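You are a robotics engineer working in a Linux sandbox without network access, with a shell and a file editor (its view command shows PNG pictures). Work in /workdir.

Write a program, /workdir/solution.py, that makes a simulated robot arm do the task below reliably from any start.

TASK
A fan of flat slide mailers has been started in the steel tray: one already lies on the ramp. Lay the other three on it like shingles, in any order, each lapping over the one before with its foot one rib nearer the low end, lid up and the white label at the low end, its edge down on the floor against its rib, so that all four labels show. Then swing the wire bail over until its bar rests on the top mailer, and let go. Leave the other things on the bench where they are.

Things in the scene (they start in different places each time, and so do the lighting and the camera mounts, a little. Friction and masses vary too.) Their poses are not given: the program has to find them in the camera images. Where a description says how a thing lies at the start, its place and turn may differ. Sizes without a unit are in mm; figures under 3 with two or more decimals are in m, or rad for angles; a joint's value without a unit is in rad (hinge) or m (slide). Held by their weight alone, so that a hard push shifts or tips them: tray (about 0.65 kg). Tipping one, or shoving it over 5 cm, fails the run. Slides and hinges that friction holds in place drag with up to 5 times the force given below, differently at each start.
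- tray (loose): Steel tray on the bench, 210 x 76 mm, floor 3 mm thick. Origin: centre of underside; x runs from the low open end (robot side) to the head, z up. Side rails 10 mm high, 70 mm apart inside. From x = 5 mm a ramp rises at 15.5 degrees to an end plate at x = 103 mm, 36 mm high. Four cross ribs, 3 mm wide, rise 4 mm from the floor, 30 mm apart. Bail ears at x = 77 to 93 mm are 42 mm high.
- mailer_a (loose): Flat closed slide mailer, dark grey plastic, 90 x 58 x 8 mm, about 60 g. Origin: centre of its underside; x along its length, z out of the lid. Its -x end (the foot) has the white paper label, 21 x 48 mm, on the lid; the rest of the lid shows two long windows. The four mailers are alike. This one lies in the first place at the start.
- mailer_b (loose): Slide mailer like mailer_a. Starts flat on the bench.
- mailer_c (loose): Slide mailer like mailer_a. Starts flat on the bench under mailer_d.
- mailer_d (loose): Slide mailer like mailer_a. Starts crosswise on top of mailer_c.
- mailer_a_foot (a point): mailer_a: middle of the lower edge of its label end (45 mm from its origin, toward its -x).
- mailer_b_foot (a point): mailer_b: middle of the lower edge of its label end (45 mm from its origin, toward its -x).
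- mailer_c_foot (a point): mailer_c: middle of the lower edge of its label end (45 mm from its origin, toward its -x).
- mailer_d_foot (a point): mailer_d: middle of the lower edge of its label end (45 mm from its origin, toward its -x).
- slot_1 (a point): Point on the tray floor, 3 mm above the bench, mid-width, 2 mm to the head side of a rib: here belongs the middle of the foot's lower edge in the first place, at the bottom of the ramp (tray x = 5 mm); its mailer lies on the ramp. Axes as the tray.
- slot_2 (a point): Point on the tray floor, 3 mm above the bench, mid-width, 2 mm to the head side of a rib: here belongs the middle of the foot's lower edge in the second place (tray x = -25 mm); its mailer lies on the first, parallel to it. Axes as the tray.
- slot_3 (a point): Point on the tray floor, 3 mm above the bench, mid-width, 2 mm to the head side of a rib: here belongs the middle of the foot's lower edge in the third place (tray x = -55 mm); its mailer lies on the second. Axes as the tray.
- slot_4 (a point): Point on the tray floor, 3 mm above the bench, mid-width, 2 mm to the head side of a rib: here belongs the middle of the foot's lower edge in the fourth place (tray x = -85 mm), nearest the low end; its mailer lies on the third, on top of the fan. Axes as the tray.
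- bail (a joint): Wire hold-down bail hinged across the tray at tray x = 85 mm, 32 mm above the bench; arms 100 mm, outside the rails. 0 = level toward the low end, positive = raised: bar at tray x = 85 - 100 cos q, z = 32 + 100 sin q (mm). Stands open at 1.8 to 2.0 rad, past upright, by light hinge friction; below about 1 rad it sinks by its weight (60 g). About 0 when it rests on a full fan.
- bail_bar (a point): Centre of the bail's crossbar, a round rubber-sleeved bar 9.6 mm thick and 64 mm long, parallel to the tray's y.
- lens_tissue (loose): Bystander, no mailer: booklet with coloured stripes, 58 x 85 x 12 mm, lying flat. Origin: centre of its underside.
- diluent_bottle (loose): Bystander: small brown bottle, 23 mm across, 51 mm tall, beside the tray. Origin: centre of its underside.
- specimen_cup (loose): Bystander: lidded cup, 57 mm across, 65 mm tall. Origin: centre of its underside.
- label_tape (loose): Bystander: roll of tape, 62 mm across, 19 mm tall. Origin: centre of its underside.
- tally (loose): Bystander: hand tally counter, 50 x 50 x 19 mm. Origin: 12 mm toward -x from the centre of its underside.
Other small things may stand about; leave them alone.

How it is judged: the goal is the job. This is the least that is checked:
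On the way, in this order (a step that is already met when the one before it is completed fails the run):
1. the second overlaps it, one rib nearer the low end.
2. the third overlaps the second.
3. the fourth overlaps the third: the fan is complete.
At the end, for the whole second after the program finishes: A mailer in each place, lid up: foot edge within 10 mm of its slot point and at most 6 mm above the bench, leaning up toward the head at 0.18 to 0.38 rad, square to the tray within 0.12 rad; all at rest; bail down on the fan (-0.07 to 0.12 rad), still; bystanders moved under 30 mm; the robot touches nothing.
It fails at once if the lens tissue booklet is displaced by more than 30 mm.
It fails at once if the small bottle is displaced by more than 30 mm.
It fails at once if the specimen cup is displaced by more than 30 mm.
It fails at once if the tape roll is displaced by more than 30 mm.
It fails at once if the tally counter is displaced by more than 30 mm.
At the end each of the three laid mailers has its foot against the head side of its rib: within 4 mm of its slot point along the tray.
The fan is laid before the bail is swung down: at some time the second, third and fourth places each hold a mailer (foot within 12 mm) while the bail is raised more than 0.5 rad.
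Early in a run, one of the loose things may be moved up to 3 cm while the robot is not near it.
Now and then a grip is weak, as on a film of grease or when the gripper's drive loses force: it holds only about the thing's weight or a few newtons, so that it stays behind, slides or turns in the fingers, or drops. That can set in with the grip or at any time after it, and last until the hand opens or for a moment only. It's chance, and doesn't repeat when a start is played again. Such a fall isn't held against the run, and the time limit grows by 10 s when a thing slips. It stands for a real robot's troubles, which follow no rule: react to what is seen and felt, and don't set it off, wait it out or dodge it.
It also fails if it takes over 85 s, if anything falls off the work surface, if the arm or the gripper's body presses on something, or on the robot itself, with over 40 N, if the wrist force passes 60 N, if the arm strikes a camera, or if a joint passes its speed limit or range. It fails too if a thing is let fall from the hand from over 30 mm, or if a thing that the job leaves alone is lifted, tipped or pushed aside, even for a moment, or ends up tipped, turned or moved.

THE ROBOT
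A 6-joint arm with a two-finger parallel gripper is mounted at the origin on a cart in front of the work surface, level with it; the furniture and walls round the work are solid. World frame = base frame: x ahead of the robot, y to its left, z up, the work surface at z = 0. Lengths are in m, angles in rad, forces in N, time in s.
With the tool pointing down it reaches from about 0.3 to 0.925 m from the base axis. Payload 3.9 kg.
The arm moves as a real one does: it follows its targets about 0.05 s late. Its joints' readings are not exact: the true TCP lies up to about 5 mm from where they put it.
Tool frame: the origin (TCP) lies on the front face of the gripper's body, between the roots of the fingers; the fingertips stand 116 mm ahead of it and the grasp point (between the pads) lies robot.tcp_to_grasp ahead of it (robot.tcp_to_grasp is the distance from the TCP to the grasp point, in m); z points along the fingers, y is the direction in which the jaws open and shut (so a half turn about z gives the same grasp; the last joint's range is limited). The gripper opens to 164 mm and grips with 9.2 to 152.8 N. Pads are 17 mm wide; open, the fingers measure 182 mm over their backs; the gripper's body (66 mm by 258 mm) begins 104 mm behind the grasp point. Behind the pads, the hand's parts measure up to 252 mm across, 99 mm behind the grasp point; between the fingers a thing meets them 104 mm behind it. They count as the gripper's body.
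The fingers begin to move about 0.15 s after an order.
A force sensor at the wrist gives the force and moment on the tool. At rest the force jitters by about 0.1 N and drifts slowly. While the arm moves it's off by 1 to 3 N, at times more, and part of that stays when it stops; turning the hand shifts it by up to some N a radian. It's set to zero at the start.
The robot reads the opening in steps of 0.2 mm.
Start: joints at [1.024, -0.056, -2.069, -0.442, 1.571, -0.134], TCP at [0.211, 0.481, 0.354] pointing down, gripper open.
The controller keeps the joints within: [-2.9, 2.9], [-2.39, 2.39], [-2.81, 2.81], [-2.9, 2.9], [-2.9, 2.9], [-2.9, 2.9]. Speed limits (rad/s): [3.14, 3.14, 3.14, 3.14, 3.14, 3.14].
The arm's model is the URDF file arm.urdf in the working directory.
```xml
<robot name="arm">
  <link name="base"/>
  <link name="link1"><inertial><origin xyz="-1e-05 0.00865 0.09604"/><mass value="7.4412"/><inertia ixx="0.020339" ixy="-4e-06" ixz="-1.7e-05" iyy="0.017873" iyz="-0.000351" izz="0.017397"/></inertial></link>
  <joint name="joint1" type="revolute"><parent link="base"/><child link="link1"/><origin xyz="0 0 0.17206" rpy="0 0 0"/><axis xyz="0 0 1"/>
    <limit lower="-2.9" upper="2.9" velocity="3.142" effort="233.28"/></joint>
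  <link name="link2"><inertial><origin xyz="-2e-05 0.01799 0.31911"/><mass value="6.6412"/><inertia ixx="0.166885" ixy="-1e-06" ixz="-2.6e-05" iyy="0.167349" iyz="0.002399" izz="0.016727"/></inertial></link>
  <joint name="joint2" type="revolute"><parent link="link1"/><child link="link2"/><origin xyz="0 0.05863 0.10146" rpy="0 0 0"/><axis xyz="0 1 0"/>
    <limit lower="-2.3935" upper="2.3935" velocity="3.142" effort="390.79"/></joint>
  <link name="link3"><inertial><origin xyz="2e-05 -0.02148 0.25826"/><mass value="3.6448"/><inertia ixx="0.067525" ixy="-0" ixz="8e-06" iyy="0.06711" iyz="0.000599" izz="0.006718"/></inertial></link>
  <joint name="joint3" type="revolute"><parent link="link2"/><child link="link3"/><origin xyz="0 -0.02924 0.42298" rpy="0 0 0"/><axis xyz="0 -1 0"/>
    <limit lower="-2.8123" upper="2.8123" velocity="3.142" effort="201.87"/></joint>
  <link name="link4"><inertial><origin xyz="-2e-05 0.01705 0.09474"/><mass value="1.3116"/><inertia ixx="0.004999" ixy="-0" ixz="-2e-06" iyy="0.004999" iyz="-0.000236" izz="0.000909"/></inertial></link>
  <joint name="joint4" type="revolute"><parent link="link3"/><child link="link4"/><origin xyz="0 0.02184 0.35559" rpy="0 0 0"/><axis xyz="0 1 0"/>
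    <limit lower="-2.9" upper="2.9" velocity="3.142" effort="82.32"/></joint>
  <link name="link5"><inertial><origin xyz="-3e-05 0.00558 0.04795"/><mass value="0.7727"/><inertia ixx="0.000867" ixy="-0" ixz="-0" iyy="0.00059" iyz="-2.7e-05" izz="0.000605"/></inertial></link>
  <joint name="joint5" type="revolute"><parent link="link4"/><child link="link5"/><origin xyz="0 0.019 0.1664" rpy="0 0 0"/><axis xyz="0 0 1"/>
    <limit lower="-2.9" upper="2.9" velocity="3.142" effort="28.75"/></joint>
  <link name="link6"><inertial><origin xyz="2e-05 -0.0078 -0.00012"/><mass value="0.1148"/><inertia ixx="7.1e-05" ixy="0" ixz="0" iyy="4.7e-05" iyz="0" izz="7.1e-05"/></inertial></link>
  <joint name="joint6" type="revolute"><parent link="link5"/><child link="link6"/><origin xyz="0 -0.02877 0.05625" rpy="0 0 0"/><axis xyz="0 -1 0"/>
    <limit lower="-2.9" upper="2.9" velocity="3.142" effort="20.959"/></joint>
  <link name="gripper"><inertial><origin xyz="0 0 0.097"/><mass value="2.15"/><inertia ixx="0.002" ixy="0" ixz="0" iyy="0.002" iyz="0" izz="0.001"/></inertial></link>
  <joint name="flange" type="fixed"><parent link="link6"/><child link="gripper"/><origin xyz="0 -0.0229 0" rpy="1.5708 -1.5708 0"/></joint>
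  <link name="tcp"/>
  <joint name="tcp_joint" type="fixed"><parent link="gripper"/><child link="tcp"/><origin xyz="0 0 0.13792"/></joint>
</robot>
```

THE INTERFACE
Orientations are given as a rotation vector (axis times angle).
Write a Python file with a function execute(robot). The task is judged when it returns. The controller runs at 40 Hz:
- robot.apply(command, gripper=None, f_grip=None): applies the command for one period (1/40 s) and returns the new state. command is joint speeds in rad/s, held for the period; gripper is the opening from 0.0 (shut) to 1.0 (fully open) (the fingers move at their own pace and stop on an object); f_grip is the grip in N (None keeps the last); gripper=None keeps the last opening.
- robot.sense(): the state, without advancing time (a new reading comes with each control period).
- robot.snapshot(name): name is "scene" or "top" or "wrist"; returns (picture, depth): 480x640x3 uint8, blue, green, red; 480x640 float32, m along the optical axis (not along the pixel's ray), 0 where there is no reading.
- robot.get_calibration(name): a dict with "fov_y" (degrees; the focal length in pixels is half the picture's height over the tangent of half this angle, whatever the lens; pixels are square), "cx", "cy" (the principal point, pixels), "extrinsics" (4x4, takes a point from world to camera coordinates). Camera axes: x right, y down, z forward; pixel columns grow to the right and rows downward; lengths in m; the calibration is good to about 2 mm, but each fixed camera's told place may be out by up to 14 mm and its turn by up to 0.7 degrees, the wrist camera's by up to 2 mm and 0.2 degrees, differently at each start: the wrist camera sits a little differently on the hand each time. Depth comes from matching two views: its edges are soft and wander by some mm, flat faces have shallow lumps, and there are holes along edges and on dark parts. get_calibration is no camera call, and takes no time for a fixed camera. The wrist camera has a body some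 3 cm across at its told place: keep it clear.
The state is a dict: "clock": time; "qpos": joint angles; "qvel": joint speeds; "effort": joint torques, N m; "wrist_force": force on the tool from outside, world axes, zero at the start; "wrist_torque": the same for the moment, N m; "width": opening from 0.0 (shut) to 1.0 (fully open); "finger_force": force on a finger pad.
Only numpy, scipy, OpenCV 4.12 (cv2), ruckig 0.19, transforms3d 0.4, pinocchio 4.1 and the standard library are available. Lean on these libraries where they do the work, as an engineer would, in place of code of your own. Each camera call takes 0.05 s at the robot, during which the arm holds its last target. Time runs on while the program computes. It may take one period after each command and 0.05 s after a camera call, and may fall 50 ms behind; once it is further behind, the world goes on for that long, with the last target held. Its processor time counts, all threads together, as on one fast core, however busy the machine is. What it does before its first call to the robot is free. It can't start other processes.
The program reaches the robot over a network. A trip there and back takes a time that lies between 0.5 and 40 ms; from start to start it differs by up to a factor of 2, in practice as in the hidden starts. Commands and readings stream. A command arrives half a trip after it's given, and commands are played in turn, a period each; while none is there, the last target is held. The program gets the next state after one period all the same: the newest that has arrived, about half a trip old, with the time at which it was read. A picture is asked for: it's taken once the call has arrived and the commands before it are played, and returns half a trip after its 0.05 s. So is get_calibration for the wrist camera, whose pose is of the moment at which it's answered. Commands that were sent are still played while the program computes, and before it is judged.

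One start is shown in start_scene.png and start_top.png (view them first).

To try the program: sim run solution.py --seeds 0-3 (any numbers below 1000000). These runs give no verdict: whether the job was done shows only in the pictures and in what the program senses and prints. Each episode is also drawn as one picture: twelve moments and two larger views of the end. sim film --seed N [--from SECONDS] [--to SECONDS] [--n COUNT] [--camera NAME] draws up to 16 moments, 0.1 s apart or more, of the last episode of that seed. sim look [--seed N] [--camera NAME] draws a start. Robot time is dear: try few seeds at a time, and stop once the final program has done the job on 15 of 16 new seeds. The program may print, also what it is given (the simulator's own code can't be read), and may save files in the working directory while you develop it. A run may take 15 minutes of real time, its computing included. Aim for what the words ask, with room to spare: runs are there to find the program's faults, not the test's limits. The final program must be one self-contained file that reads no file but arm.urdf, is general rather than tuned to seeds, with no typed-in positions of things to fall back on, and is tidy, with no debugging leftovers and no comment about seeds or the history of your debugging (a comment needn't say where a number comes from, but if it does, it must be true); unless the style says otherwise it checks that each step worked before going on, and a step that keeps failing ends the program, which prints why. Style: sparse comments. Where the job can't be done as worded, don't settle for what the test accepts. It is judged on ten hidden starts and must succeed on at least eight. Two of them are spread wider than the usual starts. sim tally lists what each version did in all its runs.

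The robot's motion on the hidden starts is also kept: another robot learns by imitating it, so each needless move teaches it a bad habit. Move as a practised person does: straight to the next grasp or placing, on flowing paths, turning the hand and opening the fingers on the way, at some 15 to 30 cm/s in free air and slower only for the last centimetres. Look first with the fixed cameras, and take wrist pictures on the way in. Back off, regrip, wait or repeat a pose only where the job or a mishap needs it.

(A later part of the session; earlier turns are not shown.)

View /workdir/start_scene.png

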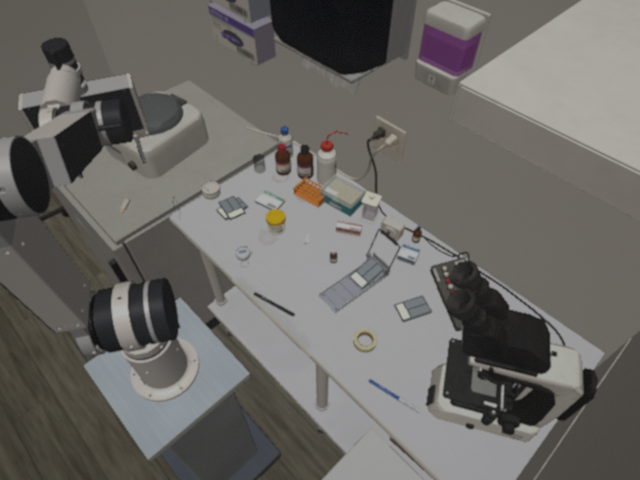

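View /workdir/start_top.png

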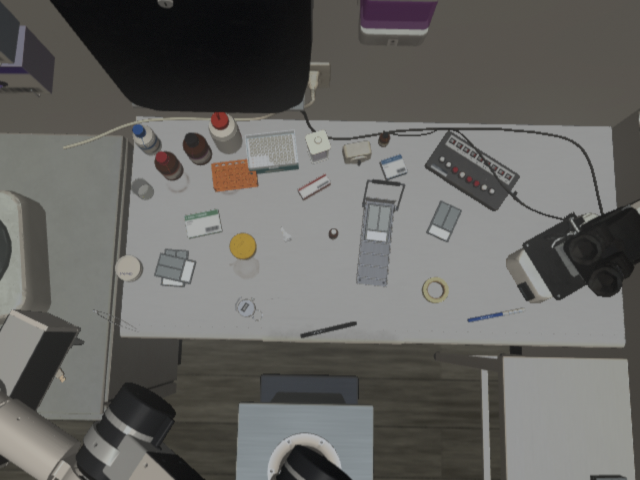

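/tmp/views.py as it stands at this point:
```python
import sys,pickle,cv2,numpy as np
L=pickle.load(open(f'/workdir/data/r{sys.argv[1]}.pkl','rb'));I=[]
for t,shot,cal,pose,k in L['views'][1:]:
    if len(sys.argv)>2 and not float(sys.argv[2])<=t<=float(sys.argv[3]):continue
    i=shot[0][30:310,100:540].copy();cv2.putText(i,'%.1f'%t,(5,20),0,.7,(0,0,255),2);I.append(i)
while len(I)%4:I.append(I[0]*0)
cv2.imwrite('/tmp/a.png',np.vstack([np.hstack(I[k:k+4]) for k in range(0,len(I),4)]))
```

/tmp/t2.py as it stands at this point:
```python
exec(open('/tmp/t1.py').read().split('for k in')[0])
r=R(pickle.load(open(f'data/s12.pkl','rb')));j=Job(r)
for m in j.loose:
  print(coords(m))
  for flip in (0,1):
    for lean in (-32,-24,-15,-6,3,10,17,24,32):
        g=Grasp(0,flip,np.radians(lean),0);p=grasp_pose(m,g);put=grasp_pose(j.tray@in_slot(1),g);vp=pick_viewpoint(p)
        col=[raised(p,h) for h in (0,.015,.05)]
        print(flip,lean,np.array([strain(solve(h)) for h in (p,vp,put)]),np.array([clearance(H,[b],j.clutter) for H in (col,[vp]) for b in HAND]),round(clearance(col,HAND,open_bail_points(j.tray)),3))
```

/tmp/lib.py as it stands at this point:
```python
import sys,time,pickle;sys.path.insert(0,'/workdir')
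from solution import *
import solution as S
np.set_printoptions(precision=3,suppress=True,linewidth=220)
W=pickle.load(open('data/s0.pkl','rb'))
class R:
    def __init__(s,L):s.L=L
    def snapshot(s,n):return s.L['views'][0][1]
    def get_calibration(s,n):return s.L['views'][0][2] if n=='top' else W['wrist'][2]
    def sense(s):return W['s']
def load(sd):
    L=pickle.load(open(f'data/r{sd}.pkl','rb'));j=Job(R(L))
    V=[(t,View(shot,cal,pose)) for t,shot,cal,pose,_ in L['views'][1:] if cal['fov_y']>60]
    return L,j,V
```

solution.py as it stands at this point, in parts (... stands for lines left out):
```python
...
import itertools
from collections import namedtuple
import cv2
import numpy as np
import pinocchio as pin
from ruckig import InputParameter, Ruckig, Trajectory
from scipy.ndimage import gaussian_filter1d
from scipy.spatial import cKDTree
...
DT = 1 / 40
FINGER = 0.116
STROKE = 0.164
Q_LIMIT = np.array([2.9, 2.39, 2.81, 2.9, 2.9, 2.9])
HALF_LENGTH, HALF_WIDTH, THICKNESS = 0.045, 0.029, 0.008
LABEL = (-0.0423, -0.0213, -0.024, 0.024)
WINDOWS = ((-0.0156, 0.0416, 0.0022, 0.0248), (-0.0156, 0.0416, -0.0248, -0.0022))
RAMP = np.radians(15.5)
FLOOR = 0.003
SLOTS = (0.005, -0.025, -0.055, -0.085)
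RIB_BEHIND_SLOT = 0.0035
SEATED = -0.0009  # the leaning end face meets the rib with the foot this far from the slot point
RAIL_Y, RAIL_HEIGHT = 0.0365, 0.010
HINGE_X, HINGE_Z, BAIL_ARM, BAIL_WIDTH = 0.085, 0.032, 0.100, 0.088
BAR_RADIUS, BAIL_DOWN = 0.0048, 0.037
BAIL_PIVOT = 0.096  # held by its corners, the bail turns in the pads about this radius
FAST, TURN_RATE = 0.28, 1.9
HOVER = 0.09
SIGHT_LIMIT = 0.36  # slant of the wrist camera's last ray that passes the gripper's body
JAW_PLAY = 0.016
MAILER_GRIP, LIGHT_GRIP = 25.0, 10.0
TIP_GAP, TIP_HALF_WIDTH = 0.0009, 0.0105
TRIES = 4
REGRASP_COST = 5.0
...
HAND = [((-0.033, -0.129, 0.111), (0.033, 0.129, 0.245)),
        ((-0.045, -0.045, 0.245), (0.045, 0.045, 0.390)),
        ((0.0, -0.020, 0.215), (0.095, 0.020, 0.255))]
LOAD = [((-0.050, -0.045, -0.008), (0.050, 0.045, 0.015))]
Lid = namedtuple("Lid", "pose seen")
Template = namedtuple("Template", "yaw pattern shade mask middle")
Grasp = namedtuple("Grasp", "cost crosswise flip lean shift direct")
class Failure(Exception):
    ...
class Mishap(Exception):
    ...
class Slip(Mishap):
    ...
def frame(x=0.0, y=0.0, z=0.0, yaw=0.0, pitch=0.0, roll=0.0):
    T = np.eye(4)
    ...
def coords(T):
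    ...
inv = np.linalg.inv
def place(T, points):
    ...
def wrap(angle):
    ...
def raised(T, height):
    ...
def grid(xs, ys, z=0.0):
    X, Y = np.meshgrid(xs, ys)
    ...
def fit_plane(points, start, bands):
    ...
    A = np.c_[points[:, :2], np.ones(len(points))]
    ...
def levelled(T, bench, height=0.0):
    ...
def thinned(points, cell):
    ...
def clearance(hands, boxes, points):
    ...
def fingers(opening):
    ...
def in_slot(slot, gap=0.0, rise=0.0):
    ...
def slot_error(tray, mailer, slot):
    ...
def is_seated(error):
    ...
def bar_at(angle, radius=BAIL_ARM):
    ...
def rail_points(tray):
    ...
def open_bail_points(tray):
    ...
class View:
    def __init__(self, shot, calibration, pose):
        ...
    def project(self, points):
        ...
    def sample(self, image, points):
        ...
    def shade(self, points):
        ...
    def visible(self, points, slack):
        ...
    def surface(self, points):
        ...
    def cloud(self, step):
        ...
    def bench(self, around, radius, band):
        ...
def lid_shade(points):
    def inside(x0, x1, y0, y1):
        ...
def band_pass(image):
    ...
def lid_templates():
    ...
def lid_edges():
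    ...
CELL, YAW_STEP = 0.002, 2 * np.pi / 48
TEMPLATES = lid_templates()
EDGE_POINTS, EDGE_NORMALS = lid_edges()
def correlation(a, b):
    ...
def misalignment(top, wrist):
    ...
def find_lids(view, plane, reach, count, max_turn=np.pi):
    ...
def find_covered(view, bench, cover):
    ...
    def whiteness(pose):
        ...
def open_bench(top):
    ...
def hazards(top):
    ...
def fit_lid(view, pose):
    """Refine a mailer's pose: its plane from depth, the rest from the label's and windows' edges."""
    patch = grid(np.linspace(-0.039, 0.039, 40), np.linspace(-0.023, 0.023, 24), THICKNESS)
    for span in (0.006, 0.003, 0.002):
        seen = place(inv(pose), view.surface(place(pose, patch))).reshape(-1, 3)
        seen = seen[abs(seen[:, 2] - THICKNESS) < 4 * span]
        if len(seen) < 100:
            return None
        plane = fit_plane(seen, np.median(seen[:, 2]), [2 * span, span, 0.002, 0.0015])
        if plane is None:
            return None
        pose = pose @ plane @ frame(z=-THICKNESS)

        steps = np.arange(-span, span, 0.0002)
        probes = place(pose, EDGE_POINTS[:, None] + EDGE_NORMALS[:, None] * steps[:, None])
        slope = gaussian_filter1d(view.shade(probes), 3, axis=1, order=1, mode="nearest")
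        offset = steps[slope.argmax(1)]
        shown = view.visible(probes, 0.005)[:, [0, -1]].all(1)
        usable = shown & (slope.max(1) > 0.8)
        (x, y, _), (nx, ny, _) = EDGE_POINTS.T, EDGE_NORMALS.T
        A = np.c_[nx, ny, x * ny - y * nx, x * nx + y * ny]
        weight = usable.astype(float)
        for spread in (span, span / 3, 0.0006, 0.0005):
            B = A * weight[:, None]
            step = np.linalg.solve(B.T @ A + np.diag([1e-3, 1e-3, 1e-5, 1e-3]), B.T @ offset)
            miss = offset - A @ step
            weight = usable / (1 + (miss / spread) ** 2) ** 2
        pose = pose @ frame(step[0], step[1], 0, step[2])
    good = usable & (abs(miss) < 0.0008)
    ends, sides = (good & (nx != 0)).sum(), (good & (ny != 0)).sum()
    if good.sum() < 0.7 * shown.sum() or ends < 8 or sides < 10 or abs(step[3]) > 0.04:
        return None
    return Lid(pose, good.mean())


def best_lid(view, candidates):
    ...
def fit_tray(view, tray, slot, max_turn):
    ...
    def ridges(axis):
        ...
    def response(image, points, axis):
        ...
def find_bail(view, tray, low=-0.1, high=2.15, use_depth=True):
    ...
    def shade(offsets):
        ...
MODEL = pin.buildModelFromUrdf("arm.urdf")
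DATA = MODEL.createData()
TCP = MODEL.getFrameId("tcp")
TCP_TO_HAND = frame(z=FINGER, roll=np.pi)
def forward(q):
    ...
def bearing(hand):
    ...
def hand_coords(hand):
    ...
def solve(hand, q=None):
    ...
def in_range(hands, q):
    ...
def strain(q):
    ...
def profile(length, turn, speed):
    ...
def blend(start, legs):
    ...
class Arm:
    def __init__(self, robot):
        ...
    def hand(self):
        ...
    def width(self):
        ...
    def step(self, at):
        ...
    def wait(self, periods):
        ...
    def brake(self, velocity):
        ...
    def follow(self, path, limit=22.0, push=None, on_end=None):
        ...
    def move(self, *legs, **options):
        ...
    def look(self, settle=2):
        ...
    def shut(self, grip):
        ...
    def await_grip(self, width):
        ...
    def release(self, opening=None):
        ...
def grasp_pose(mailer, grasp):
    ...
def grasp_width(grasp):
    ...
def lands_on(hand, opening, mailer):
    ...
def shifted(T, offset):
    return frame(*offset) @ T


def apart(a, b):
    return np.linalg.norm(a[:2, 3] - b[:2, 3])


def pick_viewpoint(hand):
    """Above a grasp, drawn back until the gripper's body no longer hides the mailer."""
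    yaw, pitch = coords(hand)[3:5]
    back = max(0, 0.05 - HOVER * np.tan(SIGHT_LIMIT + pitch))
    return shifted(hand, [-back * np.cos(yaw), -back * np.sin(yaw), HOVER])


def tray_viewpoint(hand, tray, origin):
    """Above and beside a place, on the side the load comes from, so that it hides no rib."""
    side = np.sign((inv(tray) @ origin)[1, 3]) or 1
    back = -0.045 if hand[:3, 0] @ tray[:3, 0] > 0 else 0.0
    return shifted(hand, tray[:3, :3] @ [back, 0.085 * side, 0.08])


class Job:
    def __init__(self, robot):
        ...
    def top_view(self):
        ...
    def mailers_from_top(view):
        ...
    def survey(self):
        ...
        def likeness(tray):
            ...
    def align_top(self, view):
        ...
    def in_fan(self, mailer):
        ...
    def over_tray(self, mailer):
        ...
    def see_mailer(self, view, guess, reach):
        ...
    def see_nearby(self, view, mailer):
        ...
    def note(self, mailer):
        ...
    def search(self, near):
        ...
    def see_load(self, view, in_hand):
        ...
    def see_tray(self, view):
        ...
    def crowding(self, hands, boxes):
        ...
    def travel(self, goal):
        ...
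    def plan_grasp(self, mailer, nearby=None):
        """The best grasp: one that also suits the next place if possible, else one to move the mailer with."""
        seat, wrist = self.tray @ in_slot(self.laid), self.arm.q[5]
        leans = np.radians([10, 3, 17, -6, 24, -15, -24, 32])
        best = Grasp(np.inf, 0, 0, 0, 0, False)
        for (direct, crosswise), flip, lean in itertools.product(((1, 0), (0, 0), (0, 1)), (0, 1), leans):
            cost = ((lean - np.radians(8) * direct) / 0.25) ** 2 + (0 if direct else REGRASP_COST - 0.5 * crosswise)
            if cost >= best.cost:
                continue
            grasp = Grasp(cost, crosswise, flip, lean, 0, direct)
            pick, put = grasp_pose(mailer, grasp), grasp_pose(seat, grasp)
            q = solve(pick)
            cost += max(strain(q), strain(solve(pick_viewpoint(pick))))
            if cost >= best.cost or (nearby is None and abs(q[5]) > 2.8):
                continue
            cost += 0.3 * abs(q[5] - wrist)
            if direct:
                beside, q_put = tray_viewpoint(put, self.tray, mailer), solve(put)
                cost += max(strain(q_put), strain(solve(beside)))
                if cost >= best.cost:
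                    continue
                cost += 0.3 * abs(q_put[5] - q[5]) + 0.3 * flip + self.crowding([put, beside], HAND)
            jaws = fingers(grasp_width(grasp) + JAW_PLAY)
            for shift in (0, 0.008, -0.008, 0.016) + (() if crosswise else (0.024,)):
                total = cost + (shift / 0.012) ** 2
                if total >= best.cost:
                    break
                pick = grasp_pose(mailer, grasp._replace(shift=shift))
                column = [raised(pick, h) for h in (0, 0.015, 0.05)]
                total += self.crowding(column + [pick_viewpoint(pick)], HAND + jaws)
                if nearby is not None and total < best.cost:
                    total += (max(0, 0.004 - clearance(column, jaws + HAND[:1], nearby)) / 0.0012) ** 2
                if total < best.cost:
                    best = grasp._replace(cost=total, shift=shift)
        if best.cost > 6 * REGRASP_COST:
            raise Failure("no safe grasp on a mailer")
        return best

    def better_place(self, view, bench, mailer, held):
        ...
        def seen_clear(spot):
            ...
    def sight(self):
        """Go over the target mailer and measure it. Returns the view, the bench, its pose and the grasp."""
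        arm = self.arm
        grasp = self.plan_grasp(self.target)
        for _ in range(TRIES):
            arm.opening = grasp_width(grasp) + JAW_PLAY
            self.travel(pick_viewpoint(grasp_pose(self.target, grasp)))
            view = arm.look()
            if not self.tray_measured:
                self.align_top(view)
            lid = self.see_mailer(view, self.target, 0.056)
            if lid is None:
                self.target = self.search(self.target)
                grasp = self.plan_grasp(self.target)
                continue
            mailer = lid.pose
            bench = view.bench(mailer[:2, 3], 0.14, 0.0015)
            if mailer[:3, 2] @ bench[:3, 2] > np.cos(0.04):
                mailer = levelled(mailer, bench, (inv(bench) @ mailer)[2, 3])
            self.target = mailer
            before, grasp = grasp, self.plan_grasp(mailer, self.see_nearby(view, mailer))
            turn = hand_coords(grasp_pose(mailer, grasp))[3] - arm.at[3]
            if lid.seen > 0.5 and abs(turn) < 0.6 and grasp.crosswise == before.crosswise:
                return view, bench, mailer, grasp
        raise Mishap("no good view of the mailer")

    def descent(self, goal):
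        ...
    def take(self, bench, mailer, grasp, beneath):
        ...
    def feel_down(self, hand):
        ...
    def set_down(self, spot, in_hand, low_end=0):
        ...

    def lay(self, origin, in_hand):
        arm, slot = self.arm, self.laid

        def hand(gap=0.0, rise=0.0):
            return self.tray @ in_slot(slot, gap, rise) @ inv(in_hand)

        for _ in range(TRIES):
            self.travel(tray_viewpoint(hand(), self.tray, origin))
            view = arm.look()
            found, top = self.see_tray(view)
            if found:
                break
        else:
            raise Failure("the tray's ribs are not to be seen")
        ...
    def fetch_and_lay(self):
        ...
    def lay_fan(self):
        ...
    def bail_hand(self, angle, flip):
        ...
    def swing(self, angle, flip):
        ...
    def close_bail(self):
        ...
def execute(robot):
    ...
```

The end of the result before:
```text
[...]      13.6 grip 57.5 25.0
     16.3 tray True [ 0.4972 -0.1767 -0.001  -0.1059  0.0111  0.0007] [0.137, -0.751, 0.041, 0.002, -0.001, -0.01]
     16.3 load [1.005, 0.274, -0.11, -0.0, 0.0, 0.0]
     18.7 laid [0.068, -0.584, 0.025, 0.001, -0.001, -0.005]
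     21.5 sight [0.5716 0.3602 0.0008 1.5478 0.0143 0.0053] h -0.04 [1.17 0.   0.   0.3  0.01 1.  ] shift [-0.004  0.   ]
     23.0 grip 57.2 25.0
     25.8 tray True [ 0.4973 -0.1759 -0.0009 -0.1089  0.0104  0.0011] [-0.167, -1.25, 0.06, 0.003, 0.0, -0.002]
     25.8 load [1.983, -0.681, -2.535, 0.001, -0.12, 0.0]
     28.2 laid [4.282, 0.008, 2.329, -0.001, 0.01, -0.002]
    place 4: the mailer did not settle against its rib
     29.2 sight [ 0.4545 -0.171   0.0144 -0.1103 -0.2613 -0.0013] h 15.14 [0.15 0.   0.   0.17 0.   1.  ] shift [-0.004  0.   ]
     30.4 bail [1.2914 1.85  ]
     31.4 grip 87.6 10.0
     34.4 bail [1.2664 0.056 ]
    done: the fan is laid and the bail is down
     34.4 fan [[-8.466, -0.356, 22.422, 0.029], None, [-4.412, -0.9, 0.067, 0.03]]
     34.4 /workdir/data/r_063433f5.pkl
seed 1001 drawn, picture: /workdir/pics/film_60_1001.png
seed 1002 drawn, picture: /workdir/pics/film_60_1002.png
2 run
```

```bash
cd /workdir && python3 /tmp/views.py 1001 22 29.7; cp /tmp/a.png /tmp/b.png; python3 /tmp/views.py 1002 25 35
```

View /tmp/b.png

View /tmp/a.png

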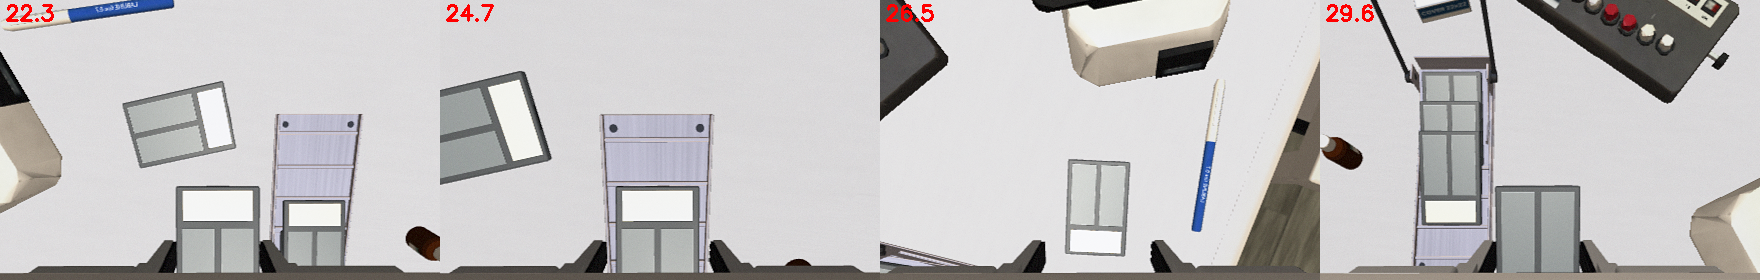

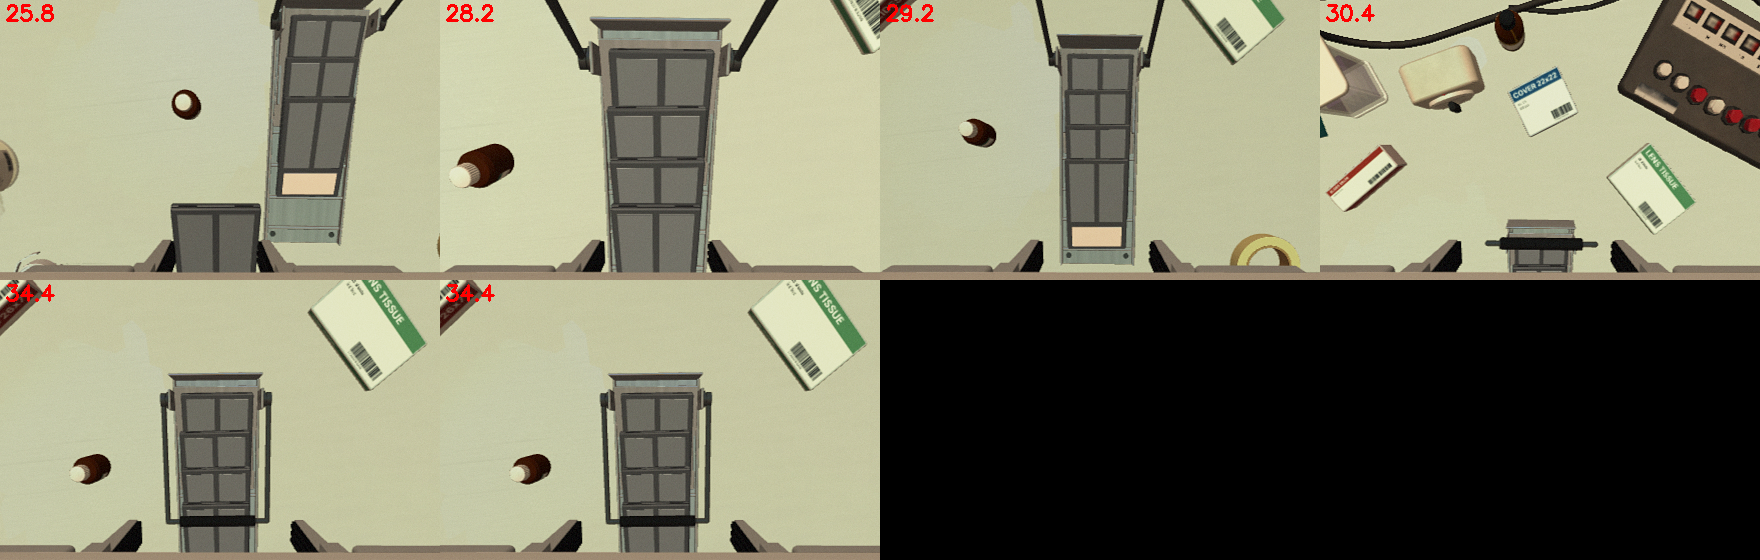

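```bash
cd /workdir && cat > /tmp/t.py <<'E'
exec(open('/tmp/lib.py').read())
L,j,V=load(1002)
tray=frame(0.4973,-0.1759,-0.0009,-0.1089,0.0104,0.0011)
for t,v in V:
    if t>25:
        for s in (1,2,3):
            l=fit_lid(v,tray@in_slot(s))
            print(round(t,1),s,l and (slot_error(tray,l.pose,s)*[1e3,1e3,1e3,1,1,1],l.seen))
for at,s,o in L['steps']:
    if 22.8<s['clock']<28.3 and int(s['clock']*40)%4==0: print(round(s['clock'],2),at[:3],round(s['width']*164,1),round(s['finger_force'],1),s['wrist_force'])
t,shot,cal,pose,_=[x for x in L['views'] if 29<x[0]<29.5][0]
cv2.imwrite('/tmp/a.png',cv2.resize(shot[0][180:310,250:390],None,fx=7,fy=7,interpolation=cv2.INTER_CUBIC))
E
python3 /tmp/t.py
```

View /tmp/a.png

```text
Traceback (most recent call last):
  File "/tmp/t.py", line 2, in <module>
    L,j,V=load(1002)
          ~~~~^^^^^^
  File "<string>", line 12, in load
  File "/workdir/solution.py", line 690, in __init__
    self.align_top(self.arm.look(settle=0))
    ~~~~~~~~~~~~~~^^^^^^^^^^^^^^^^^^^^^^^^^
  File "/workdir/solution.py", line 740, in align_top
    shift = misalignment(self.top, view)
  File "/workdir/solution.py", line 284, in misalignment
    shades = wrist.sample(cv2.GaussianBlur(wrist.grey, (0, 0), 2), points)[0][0]
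             ~~~~~~~~~~~~^^^^^^^^^^^^^^^^^^^^^^^^^^^^^^^^^^^^^^^^^^^^^^^^^
  File "/workdir/solution.py", line 197, in sample
    return cv2.remap(image, pixels, None, cv2.INTER_LINEAR), distance
           ~~~~~~~~~^^^^^^^^^^^^^^^^^^^^^^^^^^^^^^^^^^^^^^^
cv2.error: OpenCV(4.12.0) /io/opencv/modules/imgproc/src/imgwarp.cpp:1703: error: (-215:Assertion failed) !_map1.empty() in function 'remap'
```

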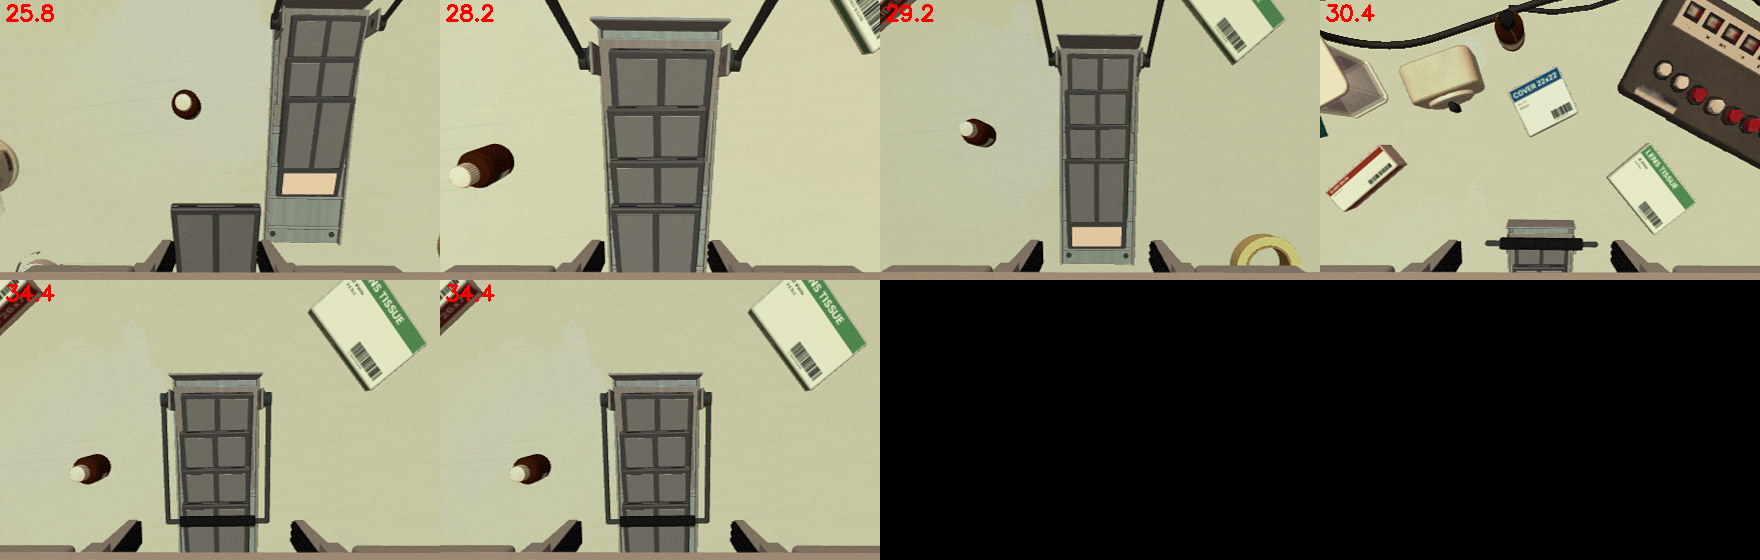

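```bash
cd /workdir && cat >> /tmp/lib.py <<'E'
def views(sd):
    L=pickle.load(open(f'data/r{sd}.pkl','rb'))
    return L,[(t,View(shot,cal,pose)) for t,shot,cal,pose,_ in L['views'][1:] if cal['fov_y']>60]
E
sed -i 's/L,j,V=load/L,V=views/' /tmp/t.py; python3 /tmp/t.py
```

View /tmp/a.png

```text
25.8 1 None
25.8 2 (array([-0.22 , -1.254,  0.091,  0.002,  0.   , -0.002]), np.float64(1.0))
25.8 3 None
28.2 1 (array([-4.007, -1.432, 19.482,  0.004,  0.248, -0.009]), np.float64(0.6402439024390244))
28.2 2 None
28.2 3 (array([ 4.248, -0.022,  2.369, -0.001,  0.01 , -0.002]), np.float64(0.47560975609756095))
29.2 1 (array([-3.913, -1.147, 18.617,  0.002,  0.249, -0.018]), np.float64(0.7378048780487805))
29.2 2 None
29.2 3 (array([-0.663,  0.261, -0.195, -0.001, -0.001, -0.002]), np.float64(1.0))
30.4 1 None
30.4 2 None
30.4 3 None
34.4 1 (array([-8.502, -0.377, 22.488,  0.029,  0.284,  0.014]), np.float64(0.6829268292682927))
34.4 2 None
34.4 3 (array([-4.404, -0.895,  0.036,  0.029, -0.012, -0.014]), np.float64(0.2865853658536585))
34.4 1 (array([-8.502, -0.377, 22.488,  0.029,  0.284,  0.014]), np.float64(0.6829268292682927))
34.4 2 None
34.4 3 (array([-4.404, -0.895,  0.036,  0.029, -0.012, -0.014]), np.float64(0.2865853658536585))
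22.81 [0.572 0.368 0.002] 73.9 0.0 [ 0.153 -0.114 -0.75 ]
22.91 [0.572 0.368 0.002] 64.7 0.0 [-0.008  0.18   0.006]
23.01 [0.572 0.368 0.002] 57.2 25.0 [-0.13   0.078 -0.21 ]
23.11 [0.572 0.368 0.003] 57.2 25.0 [ 0.337  0.303 -0.886]
23.21 [0.572 0.368 0.012] 57.5 20.1 [ 0.083 -0.071 -3.383]
23.31 [0.572 0.368 0.032] 57.0 25.0 [-0.114  0.68  -2.165]
23.41 [0.572 0.368 0.055] 57.0 25.0 [ 0.145  1.403 -2.446]
23.51 [0.573 0.365 0.075] 57.0 25.0 [-0.695  2.175  1.233]
23.61 [0.575 0.353 0.084] 57.0 25.0 [-0.444  4.227  1.214]
23.71 [0.579 0.329 0.086] 57.0 25.0 [-0.248  1.411 -0.413]
23.81 [0.583 0.302 0.087] 57.0 25.0 [ 0.093 -0.858 -0.925]
23.91 [0.587 0.275 0.087] 57.0 25.0 [0.072 1.206 0.024]
24.01 [0.592 0.247 0.088] 57.0 25.0 [-0.192 -0.258 -0.071]
24.11 [0.596 0.22  0.089] 57.0 25.0 [ 0.418 -0.987 -0.535]
24.21 [0.6   0.192 0.089] 57.0 25.0 [-0.056  0.272 -0.52 ]
24.31 [0.605 0.165 0.09 ] 57.0 25.0 [ 0.595  1.314 -1.666]
24.41 [0.609 0.138 0.091] 57.0 25.0 [-0.289  0.866 -0.941]
24.51 [0.61  0.114 0.091] 57.0 25.0 [ 1.273 -1.247 -0.249]
24.61 [0.603 0.096 0.092] 57.0 25.0 [1.968 0.077 0.311]
24.71 [0.587 0.077 0.093] 57.0 25.0 [ 2.077  2.071 -1.269]
24.81 [0.567 0.057 0.093] 57.0 25.0 [ 1.167  1.758 -1.744]
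24.91 [0.548 0.038 0.094] 57.0 25.0 [ 0.645 -0.658 -0.189]
25.01 [0.528 0.018 0.095] 57.0 25.0 [-0.525 -0.246 -1.544]
25.11 [ 0.509 -0.002  0.095] 57.0 25.0 [ 0.311 -0.065 -1.414]
25.21 [ 0.489 -0.022  0.096] 57.0 25.0 [-0.91   0.396 -1.378]
25.31 [ 0.47  -0.042  0.097] 57.0 25.0 [-1.008  0.946  0.703]
25.41 [ 0.45  -0.061  0.097] 57.0 25.0 [-0.873  0.311 -1.007]
25.51 [ 0.436 -0.076  0.098] 57.0 25.0 [-3.023 -2.571  1.872]
25.61 [ 0.429 -0.084  0.098] 57.0 25.0 [-2.586 -3.108 -0.981]
25.71 [ 0.428 -0.085  0.098] 57.0 25.0 [-1.129 -0.852 -0.178]
25.91 [ 0.428 -0.086  0.098] 57.0 25.0 [-0.485  0.652  0.66 ]
26.01 [ 0.431 -0.094  0.095] 57.0 25.0 [-1.35   3.442  0.44 ]
26.11 [ 0.438 -0.111  0.088] 57.0 25.0 [-1.213  2.875  0.704]
26.21 [ 0.448 -0.134  0.079] 57.0 25.0 [-0.849  1.24   0.716]
26.31 [ 0.456 -0.155  0.071] 57.0 25.0 [ 1.093 -0.773 -1.242]
26.41 [ 0.462 -0.168  0.065] 57.0 25.0 [ 0.269 -2.346 -1.177]
26.51 [ 0.463 -0.172  0.057] 57.0 25.0 [ 1.159 -0.953  0.716]
26.61 [ 0.463 -0.172  0.044] 57.0 25.0 [ 0.096  0.509 -0.114]
26.71 [ 0.463 -0.172  0.032] 57.0 25.0 [-1.453  0.592 -2.512]
26.81 [ 0.463 -0.172  0.027] 57.0 25.0 [-0.067 -0.318 -2.359]
26.91 [ 0.463 -0.172  0.025] 57.0 25.0 [ 0.489 -0.593  0.202]
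27.01 [ 0.463 -0.172  0.022] 57.0 25.0 [-0.605 -0.185 -0.146]
27.11 [ 0.463 -0.172  0.021] 57.0 25.0 [-0.935 -0.219 -0.753]
27.21 [ 0.463 -0.172  0.021] 57.0 25.0 [-0.219 -0.606 -0.502]
27.31 [ 0.462 -0.172  0.021] 57.0 25.0 [-0.358  0.185 -0.857]
27.41 [ 0.461 -0.172  0.021] 57.0 25.0 [-0.735  0.172 -0.691]
27.51 [ 0.46  -0.172  0.021] 57.0 25.0 [-0.315  0.222 -0.752]
27.61 [ 0.46  -0.172  0.021] 57.0 25.0 [ 0.507  0.299 -0.349]
27.71 [ 0.46  -0.172  0.02 ] 57.0 25.0 [-0.054  0.031  0.092]
27.81 [ 0.461 -0.172  0.019] 57.0 25.0 [-3.13   1.726  9.057]
27.91 [ 0.461 -0.172  0.019] 57.0 25.0 [-2.448  1.164  8.399]
28.01 [ 0.461 -0.172  0.019] 58.0 0.0 [ 0.481 -0.463 -0.742]
28.11 [ 0.461 -0.172  0.019] 68.9 0.0 [-0.366  0.059 -0.228]
```

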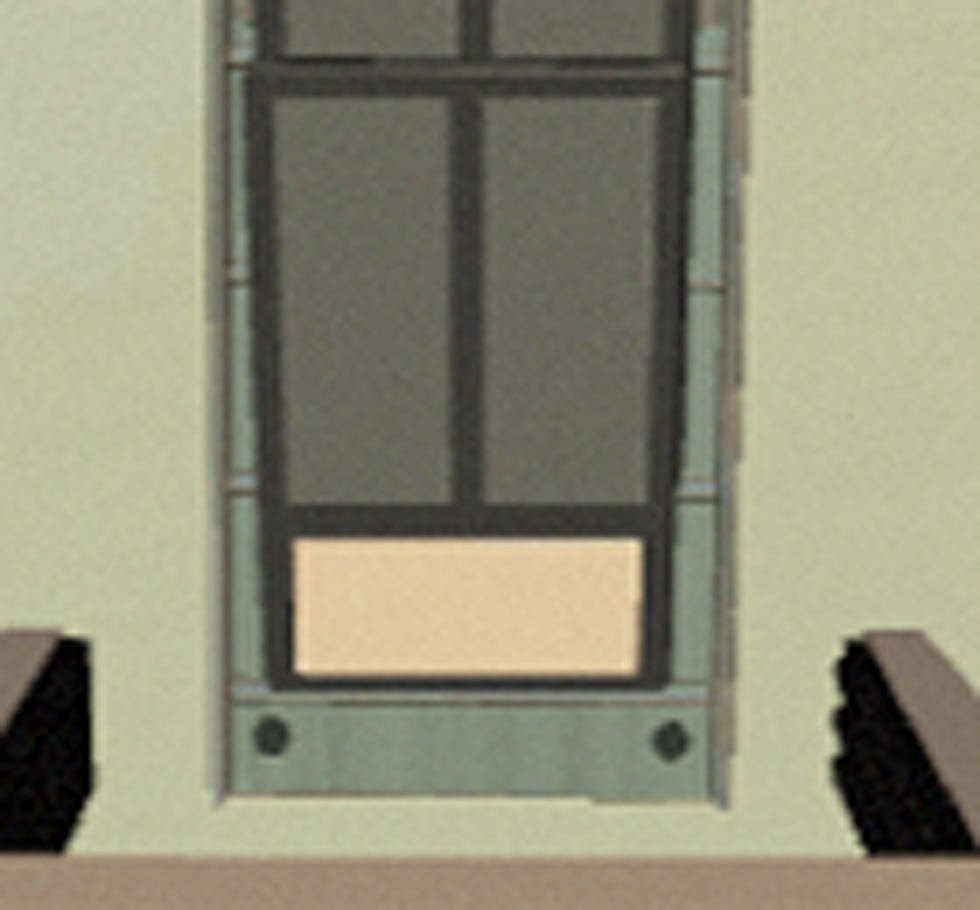

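```bash
cd /workdir && cat > /tmp/t.py <<'E'
exec(open('/tmp/lib.py').read())
L,V=views(1002)
tray=frame(0.4973,-0.1759,-0.0009,-0.1089,0.0104,0.0011)
for t,v in V:
    if 28<t<29.5:
        p=tray@in_slot(3)
        xs=np.arange(0.034,0.054,0.0005)
        for y in (-0.02,-0.012,0.012,0.02): print(round(t,1),v.shade(place(p,grid(xs,[y],THICKNESS)))[0].round().astype(int))
t,shot,cal,pose,_=[x for x in L['views'] if 28<x[0]<28.5][0]
cv2.imwrite('/tmp/a.png',cv2.resize(shot[0][170:310,250:390],None,fx=6,fy=6,interpolation=cv2.INTER_CUBIC))
E
python3 /tmp/t.py; ls data
```

View /tmp/a.png

```text
28.2 [112 116 116 116 113 112 113 112 112 116 116 114 108 107 113  87  65  61  62  66  73  87 100  84  69  55  38  34  45  55  64  73  98 112 111 111 111 112 113 113]
28.2 [115 116 116 115 115 114 113 113 113 115 115 113 104 104 113  88  67  64  62  63  74  88 101  93  73  43  53  59  64  64  65  69  93 110 115 114 113 113 116 116]
28.2 [112 113 114 113 114 115 116 113 111 112 114 115 106 104 115  93  71  66  63  64  75  88 100  92  76  55  45  45  58  61  60  54  86 111 115 113 111 111 111 112]
28.2 [114 111 111 112 112 113 114 114 114 113 112 113 104 103 115  93  71  66  64  66  74  87 102  91  76  55  42  38  47  56  61  57  90 112 112 113 114 113 113 114]
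29.2 [105 106 105 104 105 106 105 104 104 104 104 102  98  75  60  59  58  57  69  88  76  58  57  61  86 103 107 106 103 104 107 105 103 103 103 105 106 106 105 104]
29.2 [105 104 104 104 103 103 103 103 103 104 106 101  95  78  63  60  58  59  67  80  72  58  59  64  88 103 105 105 104 105 105 103 102 104 106 106 105 103 103 104]
29.2 [101 103 103 103 102 102 106 105 102 102 104 102  97  76  59  58  58  59  64  70  69  66  62  62  83  99 105 106 103 102 102 103 104 105 105 105 105 104 105 105]
29.2 [103 101 102 103 103 103 104 104 102 104 106 104 100  78  63  64  65  64  66  70  68  64  53  49  83 105 106 107 106 106 106 106 105 106 105 105 104 103 103 104]
p2.pkl
r0.pkl
r1.pkl
r10.pkl
r1001.pkl
r1002.pkl
r11.pkl
r12.pkl
r13.pkl
r14.pkl
r15.pkl
r16.pkl
r17.pkl
r18.pkl
r2.pkl
r20.pkl
r21.pkl
r22.pkl
r23.pkl
r24.pkl
r25.pkl
r26.pkl
r27.pkl
r28.pkl
r29.pkl
r3.pkl
r30.pkl
r4.pkl
r5.pkl
r6.pkl
r7.pkl
r8.pkl
r9.pkl
s0.pkl
s1.pkl
s10.pkl
s11.pkl
s12.pkl
s13.pkl
s2.pkl
s3.pkl
s4.pkl
s5.pkl
s6.pkl
s7.pkl
s8.pkl
s9.pkl
```

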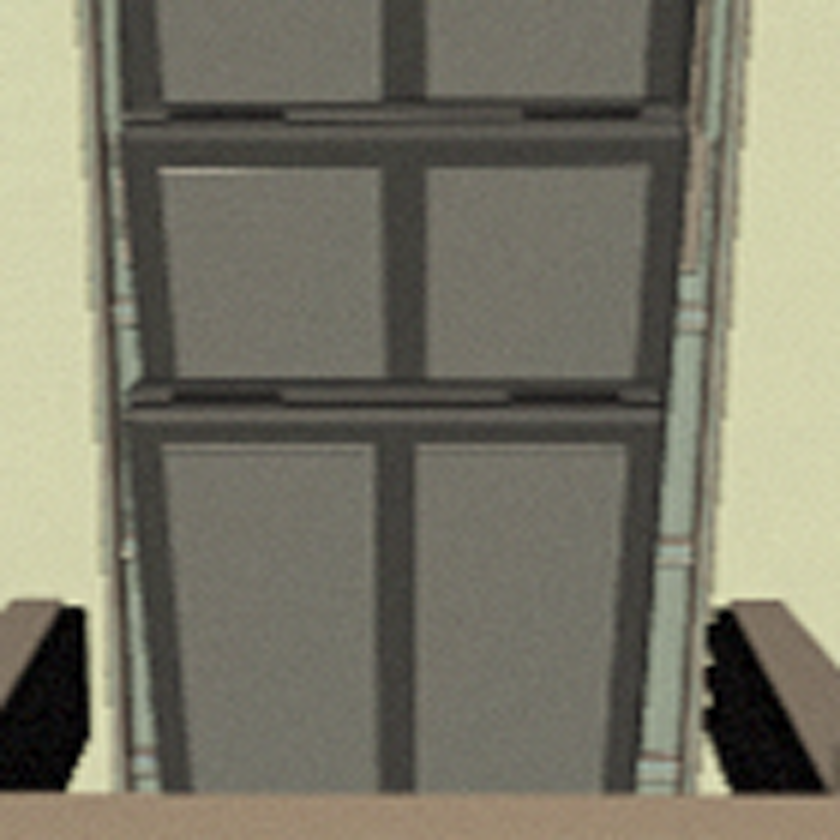

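```bash
cd /workdir && cp solution.py /tmp/old_solution.py && python3 - <<'E'
s=open('solution.py').read()
def rep(a,b):
    global s
    assert s.count(a)==1,a
    s=s.replace(a,b)
rep('''        steps = np.arange(-span, span, 0.0002)
''','''        steps = np.arange(-span, span + 0.0012, 0.0002)
''')
rep('''        slope = gaussian_filter1d(view.shade(probes), 3, axis=1, order=1, mode="nearest")
''','''        shades = cv2.morphologyEx(view.shade(probes), cv2.MORPH_OPEN, np.ones((1, 15), np.uint8))  # removes glints
        slope = gaussian_filter1d(shades, 3, axis=1, order=1, mode="nearest")
''')
rep('''def pick_viewpoint(hand):
    """Above a grasp, drawn back until the gripper's body no longer hides the mailer."""
    yaw, pitch = coords(hand)[3:5]
    back = max(0, 0.05 - HOVER * np.tan(SIGHT_LIMIT + pitch))
''','''def viewpoint_over(hand, behind=0.05):
    """Above a grasp, drawn back until the camera sees past the gripper's body this far behind it."""
    yaw, pitch = coords(hand)[3:5]
    back = max(0, behind - HOVER * np.tan(SIGHT_LIMIT + pitch))
''')
s=s.replace('pick_viewpoint(','viewpoint_over(')
rep('''def tray_viewpoint(hand, tray, origin):''','''def tray_viewpoint(hand, tray, origin, margin=0.0):''')
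rep('''    back = -0.045 if hand[:3, 0] @ tray[:3, 0] > 0 else 0.0
    return shifted(hand, tray[:3, :3] @ [back, 0.085 * side, 0.08])
''','''    behind = 0.074 if hand[:3, 0] @ tray[:3, 0] > 0 else 0.045
    return shifted(viewpoint_over(hand, behind + margin), tray[:3, :3] @ [0, 0.085 * side, -0.01])
''')
rep('''        for _ in range(TRIES):
            self.travel(tray_viewpoint(hand(), self.tray, origin))
''','''        for attempt in range(TRIES):
            self.travel(tray_viewpoint(hand(), self.tray, origin, 0.015 * attempt))
''')
open('solution.py','w').write(s)
E
cat > /tmp/t.py <<'E'
exec(open('/tmp/lib.py').read())
sys.path.insert(0,'/tmp');import old_solution as O
L,V=views(1002)
tray=frame(0.4973,-0.1759,-0.0009,-0.1089,0.0104,0.0011)
for t,v in V:
    if 28<t<29.5:
        l=fit_lid(v,tray@in_slot(3)); print(t,slot_error(tray,l.pose,3)*[1e3,1e3,1e3,1,1,1])
rng=np.random.default_rng(0)
cnt={'old':[0,0,0],'new':[0,0,0]}
for sd in list(range(20,31))+[1001,1002]:
    L,V=views(sd)
    ck=np.array([s['clock'] for _,s,_ in L['steps']])
    for t,v in V:
        at,s,o=L['steps'][np.argmin(abs(ck-t))]; hand=frame(*at)
        refs=[]
        # lid between the fingers (held or just released) or on the bench
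        for yaw in (0,np.pi):
            for p in (0.17,0,-0.17,-0.35,0.35):
                g=hand@frame(yaw=yaw)@frame(pitch=p)@frame(z=-0.003)
                l=fit_lid(v,g)
                if l: refs.append(l)
        if not refs:
            for sc,p in find_lids(v,frame(at[0],at[1],0.01),(0.06,0.06),2):
                l=fit_lid(v,p) if sc>.2 else None
                if l: refs.append(l)
        if not refs: continue
        ref=max(refs,key=lambda l:l.seen).pose
        a=O.fit_lid(v,ref)
        if a is not None:
            d=coords(inv(ref)@a.pose)
            if abs(d[:2]).max()>0.0004: print('diff',sd,round(t,1),d*1e3)
        else: print('old none',sd,t)
        for k in range(6):
            g=ref@frame(*rng.uniform(-1,1,4)*[0.004,0.003,0.002,0.03])
            for n,f in (('old',O.fit_lid),('new',fit_lid)):
                l=f(v,g)
                cnt[n][0 if l is None else 1 if abs(coords(inv(ref)@l.pose)[:2]).max()>0.001 else 2]+=1
print('none, wrong, right',cnt)
E
python3 /tmp/t.py
```

```text
28.1583 [ 0.132  0.074  1.062 -0.003  0.006 -0.001]
29.1917 [-0.649  0.21  -0.187 -0.    -0.001 -0.003]
diff 23 22.9 [-4.791 -0.021 -0.047  0.531 -2.591 -0.622]
diff 23 25.1 [-4.7    0.032 -0.023 -2.328 -1.348 -1.446]
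diff 26 30.3 [ 3.139  0.072 -0.28  -2.671 -0.356 -1.855]
diff 26 30.3 [ 3.139  0.072 -0.28  -2.671 -0.356 -1.855]
diff 1002 25.8 [-0.447  0.015 -0.015 -0.776  0.085  0.261]
diff 1002 28.2 [-4.649 -0.023 -0.043  0.206 -3.877  0.022]
none, wrong, right {'old': [0, 19, 869], 'new': [0, 21, 867]}
```

```bash
cd /workdir && cat > /tmp/t2.py <<'E'
exec(open('/tmp/lib.py').read())
sys.path.insert(0,'/tmp');import old_solution as O
I=[]
for sd,tt in ((23,22.9),(23,25.1),(1002,28.2),(26,30.3)):
    L,V=views(sd)
    ck=np.array([s['clock'] for _,s,_ in L['steps']])
    t,v=min(V,key=lambda x:abs(x[0]-tt))
    at,s,o=L['steps'][np.argmin(abs(ck-t))]; hand=frame(*at)
    refs=[]
    for yaw in (0,np.pi):
        for p in (0.17,0,-0.17,-0.35,0.35):
            l=fit_lid(v,hand@frame(yaw=yaw)@frame(pitch=p)@frame(z=-0.003))
            if l: refs.append(l)
    if not refs: continue
    ref=max(refs,key=lambda l:l.seen).pose
    print(sd,t,[(round((inv(ref)@l.pose)[0,3]*1e3,1),round(l.seen,2)) for l in refs])
    print(v.shade(place(ref,grid(np.arange(0.030,0.054,0.0005),[0.012],THICKNESS)))[0].round().astype(int))
    for f in (O.fit_lid,fit_lid):
        print([ (lambda l:l and round((inv(ref)@l.pose)[0,3]*1e3,1))(f(v,ref@frame(d*1e-3))) for d in range(-10,6)])
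E
python3 /tmp/t2.py | sed 's/np.float64//g'
```

```text
23 22.9167 [((-0.0), (0.45)), ((0.0), (0.45)), ((0.0), (0.45)), ((0.0), (0.45))]
[130 132 129 128 129 130 132 132 132 131 130 134 137 138  93  72  73  77  79  80  82  76  67  59  43  28  23  29  55 110 182 215 217 216 215 214 214 217 218 217 216 216 216 215 215 214 214 216]
[(-4.8), (-4.8), (-4.8), (-4.7), (-4.8), (-4.7), (-4.8), (-4.7), (-4.7), (-4.8), (-4.8), (-0.0), (-0.1), (-0.1), (-0.1), (-0.1)]
[(-4.7), (-4.7), (-4.7), (-4.7), (-4.7), (-4.7), (-4.8), (-4.7), (-4.8), (-4.7), (-4.7), (-0.0), (0.0), (-0.0), (-0.0), (0.0)]
23 25.0917 [((0.0), (0.48)), ((-0.1), (0.48)), ((-0.1), (0.48))]
[135 135 136 137 137 138 137 135 134 135 137 137 139 141 112  92  80  80  81  83  84  80  73  61  43  32  32  33  41  62 123 140 140 139 137 136 137 137 137 138 141 141 140 139 138 136 135 137]
[(-4.7), (-4.7), (-4.7), (-4.7), (-4.7), (-4.7), (-4.7), (-4.7), (-4.6), (-4.7), (-4.7), (-4.7), (-0.1), (-0.0), (-0.1), (-0.1)]
[(-4.7), (-4.7), (-4.7), (-4.7), (-4.7), (-4.7), (-4.7), (-4.7), (-4.7), (-4.7), (-4.7), (-0.1), (-0.1), (-0.1), (-0.0), (-0.1)]
1002 28.1583 [((0.0), (0.48)), ((-0.0), (0.48)), ((-0.0), (0.48)), ((-0.0), (0.48))]
[114 114 114 115 117 114 111 112 113 113 106 104 115  94  70  65  63  64  75  88 100  91  74  52  48  51  63  63  60  53  91 111 116 113 112 111 111 112 113 114 114 114 114 114 113 113 111 112]
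[(-4.6), (-4.7), (-4.7), (-4.7), (-4.7), (-4.6), (-4.7), (-4.7), (-4.6), (-4.6), (-4.6), (-0.3), (-0.3), (-0.3), (-0.3), (-0.3)]
[(-4.7), (-4.7), (-4.7), (-4.7), (-4.7), (-4.7), (-4.7), (-4.7), (-4.7), (-4.7), (-4.7), (-0.0), (-0.0), (0.0), (0.0), (-0.0)]
```

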